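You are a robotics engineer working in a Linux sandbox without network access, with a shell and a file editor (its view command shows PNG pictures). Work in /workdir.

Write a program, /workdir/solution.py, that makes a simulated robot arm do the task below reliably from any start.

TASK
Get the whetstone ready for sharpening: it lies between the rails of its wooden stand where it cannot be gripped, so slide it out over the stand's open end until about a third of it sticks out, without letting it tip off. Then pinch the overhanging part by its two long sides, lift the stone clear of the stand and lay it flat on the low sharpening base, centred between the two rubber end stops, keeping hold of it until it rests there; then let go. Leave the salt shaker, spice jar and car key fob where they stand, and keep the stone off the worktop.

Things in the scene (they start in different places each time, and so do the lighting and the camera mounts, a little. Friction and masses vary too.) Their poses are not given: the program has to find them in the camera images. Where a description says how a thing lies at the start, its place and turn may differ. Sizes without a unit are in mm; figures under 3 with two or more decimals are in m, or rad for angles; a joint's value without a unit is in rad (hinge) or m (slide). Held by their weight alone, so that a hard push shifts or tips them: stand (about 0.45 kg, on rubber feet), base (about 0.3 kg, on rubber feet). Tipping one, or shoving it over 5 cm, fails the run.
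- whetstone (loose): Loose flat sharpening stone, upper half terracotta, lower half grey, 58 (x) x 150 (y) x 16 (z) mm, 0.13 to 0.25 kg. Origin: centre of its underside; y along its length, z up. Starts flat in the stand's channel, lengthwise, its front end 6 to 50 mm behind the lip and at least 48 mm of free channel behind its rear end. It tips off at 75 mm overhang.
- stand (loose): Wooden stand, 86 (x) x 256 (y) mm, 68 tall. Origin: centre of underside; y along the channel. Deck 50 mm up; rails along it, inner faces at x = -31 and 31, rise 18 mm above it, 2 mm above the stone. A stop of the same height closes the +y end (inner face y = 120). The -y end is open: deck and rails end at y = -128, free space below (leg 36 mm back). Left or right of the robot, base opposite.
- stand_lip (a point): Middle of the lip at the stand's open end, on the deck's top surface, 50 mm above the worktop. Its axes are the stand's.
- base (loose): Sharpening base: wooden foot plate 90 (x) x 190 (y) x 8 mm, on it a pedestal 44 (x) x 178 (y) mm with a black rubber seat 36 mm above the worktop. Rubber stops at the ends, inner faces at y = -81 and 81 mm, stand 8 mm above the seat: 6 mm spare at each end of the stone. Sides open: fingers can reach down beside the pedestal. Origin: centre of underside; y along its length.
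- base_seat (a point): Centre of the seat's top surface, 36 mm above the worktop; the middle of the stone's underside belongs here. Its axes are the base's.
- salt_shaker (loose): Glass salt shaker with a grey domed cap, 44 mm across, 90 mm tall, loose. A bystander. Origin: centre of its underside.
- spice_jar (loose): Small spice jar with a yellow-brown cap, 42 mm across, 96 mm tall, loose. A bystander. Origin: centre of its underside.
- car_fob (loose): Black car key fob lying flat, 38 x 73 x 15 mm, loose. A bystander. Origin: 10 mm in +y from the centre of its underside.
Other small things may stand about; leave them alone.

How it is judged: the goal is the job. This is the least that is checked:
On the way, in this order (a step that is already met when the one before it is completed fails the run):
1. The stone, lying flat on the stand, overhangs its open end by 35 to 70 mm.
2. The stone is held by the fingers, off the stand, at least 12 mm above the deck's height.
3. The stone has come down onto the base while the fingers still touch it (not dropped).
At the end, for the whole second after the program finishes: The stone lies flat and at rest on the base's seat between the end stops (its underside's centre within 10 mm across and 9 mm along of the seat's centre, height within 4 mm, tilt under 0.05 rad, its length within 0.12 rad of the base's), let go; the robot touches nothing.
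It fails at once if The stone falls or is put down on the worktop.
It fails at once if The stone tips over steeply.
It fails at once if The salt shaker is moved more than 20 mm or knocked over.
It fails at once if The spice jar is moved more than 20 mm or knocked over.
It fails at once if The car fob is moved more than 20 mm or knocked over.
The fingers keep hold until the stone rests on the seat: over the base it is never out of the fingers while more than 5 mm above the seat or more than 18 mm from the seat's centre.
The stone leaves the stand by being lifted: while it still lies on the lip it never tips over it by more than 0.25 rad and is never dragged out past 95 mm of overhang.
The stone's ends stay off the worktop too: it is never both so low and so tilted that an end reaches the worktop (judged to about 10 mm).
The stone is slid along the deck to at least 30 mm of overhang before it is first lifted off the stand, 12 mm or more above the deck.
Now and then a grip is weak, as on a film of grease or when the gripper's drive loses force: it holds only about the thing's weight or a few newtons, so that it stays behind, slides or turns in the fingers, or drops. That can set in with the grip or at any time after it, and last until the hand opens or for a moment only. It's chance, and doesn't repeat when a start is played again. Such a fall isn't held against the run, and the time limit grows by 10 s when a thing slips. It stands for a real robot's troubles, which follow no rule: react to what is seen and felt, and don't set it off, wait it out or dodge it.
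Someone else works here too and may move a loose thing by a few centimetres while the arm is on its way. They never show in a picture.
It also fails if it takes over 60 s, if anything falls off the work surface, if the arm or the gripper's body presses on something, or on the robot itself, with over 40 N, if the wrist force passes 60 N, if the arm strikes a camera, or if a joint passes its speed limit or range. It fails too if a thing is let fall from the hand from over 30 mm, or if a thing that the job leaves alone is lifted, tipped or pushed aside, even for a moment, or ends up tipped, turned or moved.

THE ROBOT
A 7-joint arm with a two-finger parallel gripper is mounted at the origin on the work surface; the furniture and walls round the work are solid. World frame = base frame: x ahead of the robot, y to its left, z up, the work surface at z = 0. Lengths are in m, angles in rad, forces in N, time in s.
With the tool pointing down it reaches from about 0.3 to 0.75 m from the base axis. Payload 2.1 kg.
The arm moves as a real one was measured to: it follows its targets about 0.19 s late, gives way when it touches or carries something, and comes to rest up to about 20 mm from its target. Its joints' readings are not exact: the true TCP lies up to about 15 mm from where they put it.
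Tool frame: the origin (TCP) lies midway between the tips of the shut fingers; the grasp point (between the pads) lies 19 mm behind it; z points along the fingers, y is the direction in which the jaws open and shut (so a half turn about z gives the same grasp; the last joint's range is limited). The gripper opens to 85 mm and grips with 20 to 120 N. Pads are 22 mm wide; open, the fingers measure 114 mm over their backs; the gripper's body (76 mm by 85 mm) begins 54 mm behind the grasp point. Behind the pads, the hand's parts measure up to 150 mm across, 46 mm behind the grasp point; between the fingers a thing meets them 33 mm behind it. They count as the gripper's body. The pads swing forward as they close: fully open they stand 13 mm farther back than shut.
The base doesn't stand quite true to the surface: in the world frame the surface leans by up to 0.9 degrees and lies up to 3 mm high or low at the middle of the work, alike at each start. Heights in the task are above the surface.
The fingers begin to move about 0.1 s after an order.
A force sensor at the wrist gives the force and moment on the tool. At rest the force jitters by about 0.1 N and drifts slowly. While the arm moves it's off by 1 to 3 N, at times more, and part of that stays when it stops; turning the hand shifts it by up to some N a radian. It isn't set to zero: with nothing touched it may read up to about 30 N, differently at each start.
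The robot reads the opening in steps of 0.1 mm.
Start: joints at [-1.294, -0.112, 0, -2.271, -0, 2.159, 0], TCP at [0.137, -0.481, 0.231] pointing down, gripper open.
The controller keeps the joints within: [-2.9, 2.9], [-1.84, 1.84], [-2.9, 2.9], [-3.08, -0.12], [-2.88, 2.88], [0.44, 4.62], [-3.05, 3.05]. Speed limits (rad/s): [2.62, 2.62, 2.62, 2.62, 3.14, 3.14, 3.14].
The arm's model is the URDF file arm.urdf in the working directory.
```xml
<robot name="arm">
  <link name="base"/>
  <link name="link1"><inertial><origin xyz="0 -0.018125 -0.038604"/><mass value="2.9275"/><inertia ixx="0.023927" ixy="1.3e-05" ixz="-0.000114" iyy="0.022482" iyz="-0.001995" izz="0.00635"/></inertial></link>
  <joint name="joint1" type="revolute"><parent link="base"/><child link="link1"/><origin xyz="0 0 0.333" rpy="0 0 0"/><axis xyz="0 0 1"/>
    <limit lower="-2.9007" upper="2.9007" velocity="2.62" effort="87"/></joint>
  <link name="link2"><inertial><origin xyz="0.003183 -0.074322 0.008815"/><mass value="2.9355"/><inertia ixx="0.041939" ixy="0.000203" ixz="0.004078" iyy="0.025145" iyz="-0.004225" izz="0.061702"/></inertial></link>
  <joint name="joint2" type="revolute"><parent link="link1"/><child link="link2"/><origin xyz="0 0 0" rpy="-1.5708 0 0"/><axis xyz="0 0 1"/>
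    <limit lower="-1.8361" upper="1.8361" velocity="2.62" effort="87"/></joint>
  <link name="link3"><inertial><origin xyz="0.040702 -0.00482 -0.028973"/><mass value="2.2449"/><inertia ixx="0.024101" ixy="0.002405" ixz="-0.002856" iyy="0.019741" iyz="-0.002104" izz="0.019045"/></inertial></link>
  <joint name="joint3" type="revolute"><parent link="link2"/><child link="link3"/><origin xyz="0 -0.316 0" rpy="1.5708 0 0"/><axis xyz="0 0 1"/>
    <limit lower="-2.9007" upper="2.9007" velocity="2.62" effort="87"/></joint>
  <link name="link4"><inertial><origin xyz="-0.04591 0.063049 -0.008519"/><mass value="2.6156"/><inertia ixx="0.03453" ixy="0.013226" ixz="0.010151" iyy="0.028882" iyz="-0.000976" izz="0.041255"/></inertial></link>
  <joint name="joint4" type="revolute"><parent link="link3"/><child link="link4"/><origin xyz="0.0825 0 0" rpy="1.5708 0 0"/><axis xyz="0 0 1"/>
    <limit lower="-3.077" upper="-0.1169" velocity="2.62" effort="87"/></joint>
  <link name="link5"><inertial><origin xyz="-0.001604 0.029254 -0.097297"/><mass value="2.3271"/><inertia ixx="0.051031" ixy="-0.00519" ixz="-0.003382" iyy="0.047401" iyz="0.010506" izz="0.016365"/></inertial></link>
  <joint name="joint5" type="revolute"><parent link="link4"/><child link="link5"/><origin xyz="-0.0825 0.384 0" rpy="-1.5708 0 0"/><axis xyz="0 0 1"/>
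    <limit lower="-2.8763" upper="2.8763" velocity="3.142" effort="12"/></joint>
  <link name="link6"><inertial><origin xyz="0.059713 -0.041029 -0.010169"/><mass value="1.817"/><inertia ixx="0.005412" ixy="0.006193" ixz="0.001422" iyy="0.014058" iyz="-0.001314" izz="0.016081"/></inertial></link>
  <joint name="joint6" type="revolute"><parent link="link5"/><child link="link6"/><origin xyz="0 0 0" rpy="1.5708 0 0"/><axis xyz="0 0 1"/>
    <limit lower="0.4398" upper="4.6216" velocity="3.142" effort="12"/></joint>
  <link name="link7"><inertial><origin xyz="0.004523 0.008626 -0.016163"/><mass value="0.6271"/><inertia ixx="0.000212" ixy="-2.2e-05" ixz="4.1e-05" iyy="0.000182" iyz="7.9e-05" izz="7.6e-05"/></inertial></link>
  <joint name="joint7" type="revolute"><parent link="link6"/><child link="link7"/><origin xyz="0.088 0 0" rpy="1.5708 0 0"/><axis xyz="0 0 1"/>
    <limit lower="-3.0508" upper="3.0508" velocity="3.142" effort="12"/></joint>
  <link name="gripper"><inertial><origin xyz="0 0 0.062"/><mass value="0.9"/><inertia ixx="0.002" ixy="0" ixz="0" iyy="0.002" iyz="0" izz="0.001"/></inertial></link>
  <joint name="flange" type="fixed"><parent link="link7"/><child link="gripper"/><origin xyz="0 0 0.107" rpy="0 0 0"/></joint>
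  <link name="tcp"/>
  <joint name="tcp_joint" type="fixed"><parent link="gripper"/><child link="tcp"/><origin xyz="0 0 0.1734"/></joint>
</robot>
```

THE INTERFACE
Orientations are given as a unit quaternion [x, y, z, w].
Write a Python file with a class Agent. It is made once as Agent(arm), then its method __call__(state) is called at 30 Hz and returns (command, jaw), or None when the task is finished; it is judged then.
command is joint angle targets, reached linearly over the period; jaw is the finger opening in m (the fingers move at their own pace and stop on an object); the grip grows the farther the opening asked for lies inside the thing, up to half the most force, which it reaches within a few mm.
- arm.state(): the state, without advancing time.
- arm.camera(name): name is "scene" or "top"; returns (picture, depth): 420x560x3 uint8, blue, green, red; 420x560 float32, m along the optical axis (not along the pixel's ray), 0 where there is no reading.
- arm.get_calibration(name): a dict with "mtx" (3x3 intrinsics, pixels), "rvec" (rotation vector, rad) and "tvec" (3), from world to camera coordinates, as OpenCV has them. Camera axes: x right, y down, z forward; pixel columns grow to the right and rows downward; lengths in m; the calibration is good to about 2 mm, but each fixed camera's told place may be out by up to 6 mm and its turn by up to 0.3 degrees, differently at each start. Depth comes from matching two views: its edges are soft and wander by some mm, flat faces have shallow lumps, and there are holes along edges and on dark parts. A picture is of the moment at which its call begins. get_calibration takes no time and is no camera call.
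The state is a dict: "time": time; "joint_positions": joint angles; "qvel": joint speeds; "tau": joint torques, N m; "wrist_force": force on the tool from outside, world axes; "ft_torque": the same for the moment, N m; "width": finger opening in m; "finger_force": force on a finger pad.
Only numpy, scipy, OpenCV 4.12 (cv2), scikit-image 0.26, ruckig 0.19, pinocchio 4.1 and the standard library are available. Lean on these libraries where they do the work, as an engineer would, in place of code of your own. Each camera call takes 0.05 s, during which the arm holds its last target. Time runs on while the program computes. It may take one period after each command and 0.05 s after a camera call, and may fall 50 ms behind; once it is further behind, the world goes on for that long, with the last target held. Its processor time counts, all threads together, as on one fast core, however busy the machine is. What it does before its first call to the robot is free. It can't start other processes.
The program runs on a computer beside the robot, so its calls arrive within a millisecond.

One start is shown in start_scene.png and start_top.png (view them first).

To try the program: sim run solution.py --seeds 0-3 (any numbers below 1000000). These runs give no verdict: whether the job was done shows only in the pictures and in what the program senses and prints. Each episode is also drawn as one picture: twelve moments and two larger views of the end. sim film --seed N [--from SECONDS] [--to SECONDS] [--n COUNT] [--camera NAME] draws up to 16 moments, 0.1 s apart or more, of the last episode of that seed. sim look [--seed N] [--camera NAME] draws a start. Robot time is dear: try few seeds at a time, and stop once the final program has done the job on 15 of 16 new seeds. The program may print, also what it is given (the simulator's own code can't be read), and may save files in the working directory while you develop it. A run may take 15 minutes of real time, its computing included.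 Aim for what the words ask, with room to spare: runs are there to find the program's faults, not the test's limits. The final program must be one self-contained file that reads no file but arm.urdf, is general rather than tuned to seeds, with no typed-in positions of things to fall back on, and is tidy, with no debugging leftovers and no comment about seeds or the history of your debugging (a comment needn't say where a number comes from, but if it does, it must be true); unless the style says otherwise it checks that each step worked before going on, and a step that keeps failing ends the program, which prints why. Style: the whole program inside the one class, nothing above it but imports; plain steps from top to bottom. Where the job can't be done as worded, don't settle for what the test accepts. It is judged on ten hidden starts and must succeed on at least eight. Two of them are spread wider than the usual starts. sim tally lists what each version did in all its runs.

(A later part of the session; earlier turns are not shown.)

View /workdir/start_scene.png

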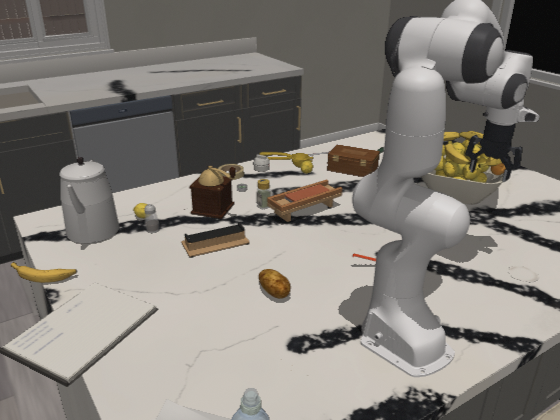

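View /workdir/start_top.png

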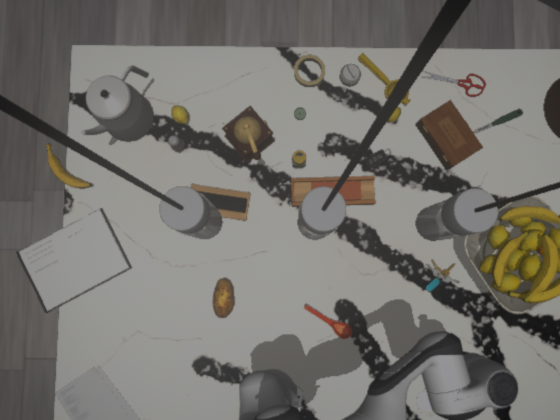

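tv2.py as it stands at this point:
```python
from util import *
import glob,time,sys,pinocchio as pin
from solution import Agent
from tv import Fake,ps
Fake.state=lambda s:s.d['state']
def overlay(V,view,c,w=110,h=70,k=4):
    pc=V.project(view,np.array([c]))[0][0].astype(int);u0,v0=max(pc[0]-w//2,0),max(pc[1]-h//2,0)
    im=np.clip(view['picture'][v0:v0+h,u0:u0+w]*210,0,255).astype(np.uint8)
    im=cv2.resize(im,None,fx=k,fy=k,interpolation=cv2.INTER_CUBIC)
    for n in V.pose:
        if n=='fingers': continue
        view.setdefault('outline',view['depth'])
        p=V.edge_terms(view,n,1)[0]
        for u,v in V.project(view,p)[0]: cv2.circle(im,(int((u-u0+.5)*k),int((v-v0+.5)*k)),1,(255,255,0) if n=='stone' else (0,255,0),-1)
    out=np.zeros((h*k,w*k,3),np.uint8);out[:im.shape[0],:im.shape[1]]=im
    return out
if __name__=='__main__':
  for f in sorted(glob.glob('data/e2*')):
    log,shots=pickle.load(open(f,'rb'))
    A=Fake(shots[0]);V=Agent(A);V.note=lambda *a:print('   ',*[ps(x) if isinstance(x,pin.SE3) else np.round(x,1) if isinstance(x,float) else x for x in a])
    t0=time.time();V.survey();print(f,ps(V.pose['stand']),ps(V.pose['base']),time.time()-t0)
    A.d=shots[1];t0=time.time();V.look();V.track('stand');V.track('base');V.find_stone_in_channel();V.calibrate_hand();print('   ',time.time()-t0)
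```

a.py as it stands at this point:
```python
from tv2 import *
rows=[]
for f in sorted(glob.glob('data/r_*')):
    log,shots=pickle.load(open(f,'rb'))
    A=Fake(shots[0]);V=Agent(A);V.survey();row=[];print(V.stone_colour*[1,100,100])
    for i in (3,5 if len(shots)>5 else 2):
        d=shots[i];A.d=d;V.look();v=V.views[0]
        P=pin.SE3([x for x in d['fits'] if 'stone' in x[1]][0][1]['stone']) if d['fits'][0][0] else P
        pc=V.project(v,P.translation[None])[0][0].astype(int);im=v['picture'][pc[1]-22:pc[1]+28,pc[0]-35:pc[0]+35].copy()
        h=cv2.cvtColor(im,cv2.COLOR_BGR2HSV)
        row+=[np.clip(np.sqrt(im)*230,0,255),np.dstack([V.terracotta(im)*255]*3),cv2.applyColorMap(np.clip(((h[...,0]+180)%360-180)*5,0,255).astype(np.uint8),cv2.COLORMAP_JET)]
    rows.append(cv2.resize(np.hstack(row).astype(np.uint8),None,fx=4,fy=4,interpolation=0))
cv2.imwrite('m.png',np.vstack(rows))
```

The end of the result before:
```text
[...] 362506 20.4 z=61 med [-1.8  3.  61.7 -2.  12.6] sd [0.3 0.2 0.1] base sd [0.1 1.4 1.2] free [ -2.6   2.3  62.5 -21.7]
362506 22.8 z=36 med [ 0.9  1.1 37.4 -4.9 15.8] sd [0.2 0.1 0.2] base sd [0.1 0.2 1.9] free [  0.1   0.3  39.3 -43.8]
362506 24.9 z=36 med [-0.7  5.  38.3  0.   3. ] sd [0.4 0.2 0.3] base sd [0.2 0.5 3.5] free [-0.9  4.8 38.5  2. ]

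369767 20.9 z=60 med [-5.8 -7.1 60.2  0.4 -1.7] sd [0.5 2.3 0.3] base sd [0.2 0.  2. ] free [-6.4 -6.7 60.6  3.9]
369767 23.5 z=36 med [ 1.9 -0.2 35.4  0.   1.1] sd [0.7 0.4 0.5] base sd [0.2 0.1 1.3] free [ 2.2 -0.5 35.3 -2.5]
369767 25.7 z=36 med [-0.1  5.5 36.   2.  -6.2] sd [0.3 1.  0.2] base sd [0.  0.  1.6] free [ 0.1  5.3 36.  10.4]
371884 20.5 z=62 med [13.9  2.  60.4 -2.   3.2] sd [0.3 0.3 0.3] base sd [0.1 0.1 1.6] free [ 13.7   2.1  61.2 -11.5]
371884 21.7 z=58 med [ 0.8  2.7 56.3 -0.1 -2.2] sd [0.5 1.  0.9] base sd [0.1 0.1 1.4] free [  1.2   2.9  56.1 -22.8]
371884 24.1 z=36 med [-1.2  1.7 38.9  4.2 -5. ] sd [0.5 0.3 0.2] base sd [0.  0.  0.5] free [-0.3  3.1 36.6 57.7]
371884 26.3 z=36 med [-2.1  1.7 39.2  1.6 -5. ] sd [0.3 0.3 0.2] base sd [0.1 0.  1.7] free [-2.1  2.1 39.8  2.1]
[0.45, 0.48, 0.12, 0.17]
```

```bash
cd /workdir; cat > a.py <<'E'
from tv2 import *
rows=[]
for f in ('data/r_224369767.pkl','data/r_224017257.pkl','data/r_224362506.pkl'):
    log,shots=pickle.load(open(f,'rb'))
    A=Fake(shots[0]);V=Agent(A);V.survey();row=[]
    for d in shots[-2:]:
        A.d=d;V.look();v=V.views[0];V.pose={n:pin.SE3(p) for n,p in [x for x in d['fits'] if 'stone' in x[0]][0][1].items()}
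        V.fit({'base':V.ON_WORKTOP});r=V.pose['base'].actInv(V.pose['stone']);V.pose['stone']=V.pose['base']*V.flat_pose(*r.translation[:2],.036,0)
        V.fit({'stone':V.IN_HAND},(4,3,2,1,1));print(ps(V.pose['base'].actInv(V.pose['stone'])))
        row.append(overlay(V,dict(v,picture=np.sqrt(v['picture'])),V.pose['base'].act(np.array([0,0,.03])),72,48,12))
    rows.append(np.hstack(row))
cv2.imwrite('m.png',np.vstack(rows))
E
python3 a.py
```

View /workdir/m.png

```text
[ 1.7 -0.1 35.4  0.   1.9  0.3]
[ 0.1  5.3 35.8  2.4  3.  -2.5]
[ 0.7  0.4 36.9 -0.7  0.7  2.6]
[ 0.9  2.9 36.3  0.5  2.2 -1.9]
[ 0.8  0.9 37.4 -5.2  0.9 16.1]
[-0.1  4.1 37.5 -0.9  3.   9.4]
```

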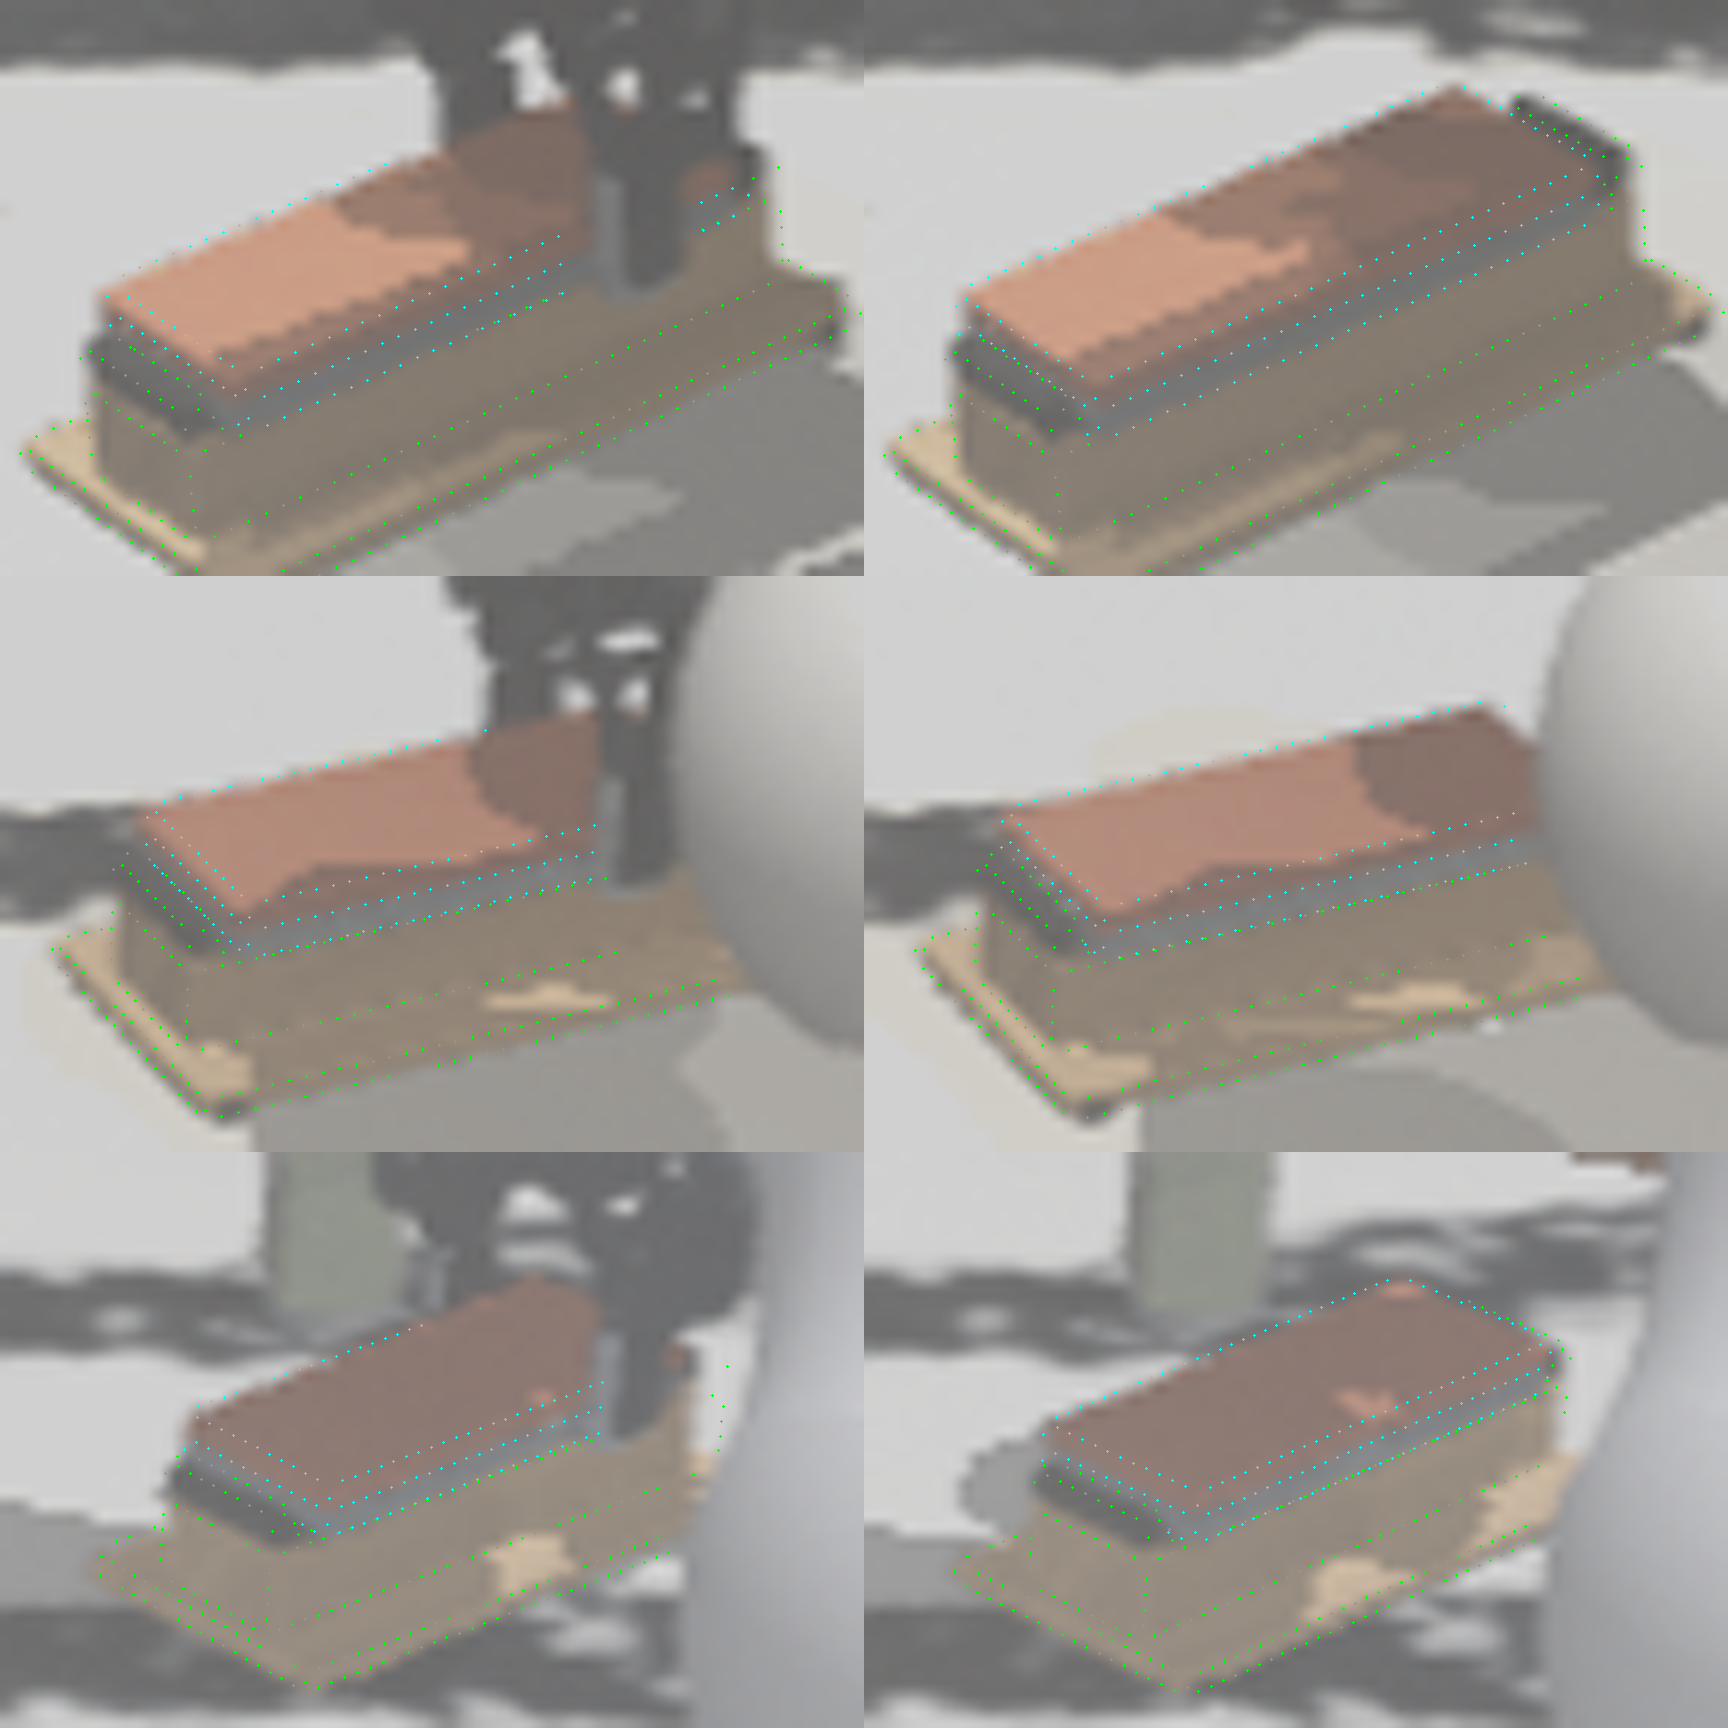

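```bash
cd /workdir; cat > a.py <<'E'
from tv2 import *
S=[];crops=[]
for f in sorted(glob.glob('data/r_*')):
    log,shots=pickle.load(open(f,'rb'))
    A=Fake(shots[0]);V=Agent(A);V.survey()
    for d in (shots[4],shots[-1]):
        fits=[x for x in d['fits'] if 'stone' in x[0]]
        if not fits: continue
        A.d=d;V.look();v=V.views[0];V.pose={n:pin.SE3(p) for n,p in fits[0][1].items()}
        V.fit({'stone':V.IN_HAND},(4,3,2,1,1));T=V.pose['stone']
        pc=V.project(v,T.act(np.array([0,.05,.008]))[None])[0][0].astype(int);crops.append(cv2.resize(d['scene'][0][0][pc[1]-14:pc[1]+16,pc[0]-18:pc[0]+14],None,fx=11,fy=11,interpolation=0))
print(len(crops));crops+=[crops[0]*0]*5
cv2.imwrite('m.png',np.vstack([np.hstack(crops[i:i+5]) for i in (0,5)]))
E
python3 a.py
```

View /workdir/m.png

```text
10
```

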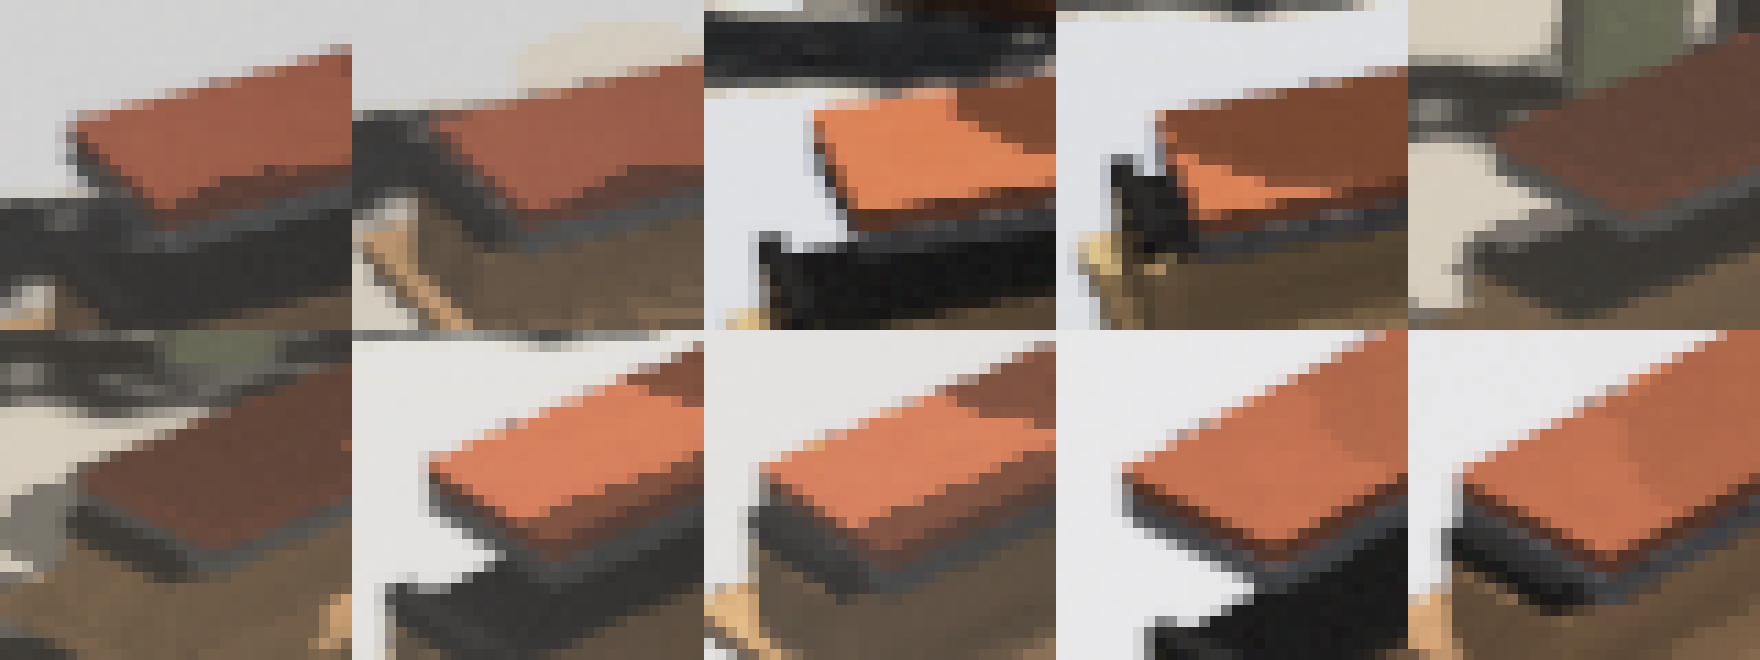

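```bash
cd /workdir; cat > a.py <<'E'
from tv2 import *
out=[]
for f in sorted(glob.glob('data/r_*')):
    log,shots=pickle.load(open(f,'rb'))
    A=Fake(shots[0]);V=Agent(A);V.survey();d=shots[-1]
    fits=[x for x in d['fits'] if 'stone' in x[0]]
    if not fits: continue
    A.d=d;V.look();v=V.views[0];V.pose={n:pin.SE3(p) for n,p in fits[0][1].items()}
    V.fit({'base':V.ON_WORKTOP});r=V.pose['base'].actInv(V.pose['stone']);V.pose['stone']=V.pose['base']*V.flat_pose(*r.translation[:2],.036,0)
    V.fit({'stone':V.IN_HAND},(4,3,2,1,1));r=V.pose['base'].actInv(V.pose['stone']);T=V.pose['base']*V.flat_pose(r.translation[0],0,.036,0)
    # unwrap picture onto the stone's top plane, stone assumed centred
    y,x=np.meshgrid(np.arange(110,-100,-.25),np.arange(45,-60,-.5));P=np.c_[x.ravel(),y.ravel(),np.full(x.size,16)]/1e3
    px=V.project(v,V.local(T.inverse(),P))[0].reshape(*x.shape,2);im=np.clip(V.sample(v['picture'],px)*230,0,255).astype(np.uint8)
    ray=T.rotation.T@(T.translation-v['pose'].translation);ray/=-ray[2]
    for dz,c in((0,(0,255,0)),(8,(255,255,0))):
        o=-ray*dz;cv2.rectangle(im,(int((110-75-o[1])*4),int((45-29-o[0])*2)),(int((110+75-o[1])*4),int((45+29-o[0])*2)),c)
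    out.append(im);print(ps(r))
cv2.imwrite('m.png',np.vstack(out))
E
python3 a.py
```

View /workdir/m.png

```text
[ 0.9  2.9 36.3  0.5  2.2 -1.9]
[-2.7 -1.8 37.5  1.3  3.1 -0.7]
[-0.1  4.1 37.5 -0.9  3.   9.4]
[ 0.1  5.3 35.8  2.4  3.  -2.5]
[-1.6  1.8 39.3  1.6  3.5 -3.7]
```

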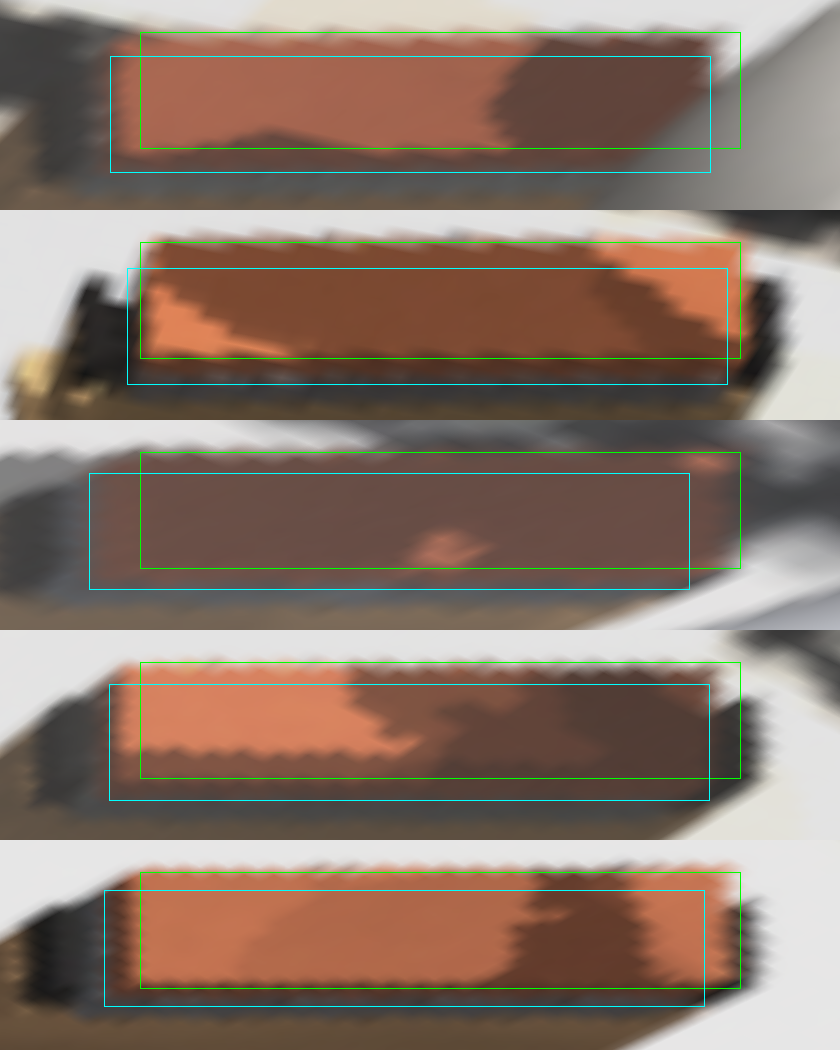

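```bash
cd /workdir; cat > a.py <<'E'
from tv2 import *
np.set_printoptions(precision=2)
for f in sorted(glob.glob('data/e2_*'))[:5]:
    log,shots=pickle.load(open(f,'rb'))
    for c,boxes in (('scene',[(245,255,300,305),(5,255,80,300),(345,245,385,272)]),('top',[(200,270,250,335),(300,295,335,330),(160,100,200,125),(340,40,400,100)])):
        im=np.mean([s[0] for s in shots[0][c]],0).astype(np.float32);Y=cv2.cvtColor(im,cv2.COLOR_BGR2YCrCb);o=[]
        for u0,v0,u1,v1 in boxes:
            g=lambda x:np.hypot(cv2.Sobel(x,-1,1,0),cv2.Sobel(x,-1,0,1))[v0:v1,u0:u1]
            a=g(cv2.GaussianBlur(Y[...,0],(0,0),.8));b=g(Y[...,1]-Y[...,2]);c2=cv2.matchTemplate(a,b[3:-3,3:-3],cv2.TM_CCOEFF_NORMED);j,i=np.unravel_index(c2.argmax(),c2.shape)
            if 0<i<6 and 0<j<6:
                p=lambda l,m,r:.5*(l-r)/(l-2*m+r);o.append(np.array([3-i-p(*c2[j,i-1:i+2]),3-j-p(*c2[j-1:j+2,i])]))
        print(c,*o)
im=shots[0]['scene'][0][0][200:260,150:260];Y=cv2.cvtColor(im,cv2.COLOR_BGR2YCrCb)
cv2.imwrite('m.png',cv2.resize(np.vstack([Y[...,0],np.clip((Y[...,1].astype(int)-125)*5,0,255).astype(np.uint8)]),None,fx=12,fy=12,interpolation=0))
E
python3 a.py
```

View /workdir/m.png

```text
scene [-0.19  0.11] [-0.45  0.  ] [ 0.75 -0.06]
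top [0.03 1.26] [0.96 0.95] [-1.27  1.24] [ 0.14 -0.24]
scene [ 0.11 -0.17] [-0.1   0.13] [1.14 0.05]
top [ 0.03 -0.01] [0.06 1.46] [ 0.22 -0.22]
scene [0.13 0.08] [-0.49  0.03] [1.7  0.08]
top [0.09 0.03] [-1.74 -0.31] [ 0.12 -0.16]
scene [-0.09  0.01] [-0.14  0.2 ] [ 0.86 -0.04]
top [-0.    0.23] [-1.37  1.  ] [ 0.21 -0.42]
scene [-0.12  0.08] [-0.48  0.06] [ 0.59 -0.  ]
top [0.26 0.29] [-0.89  1.01] [ 0.12 -0.27]
```

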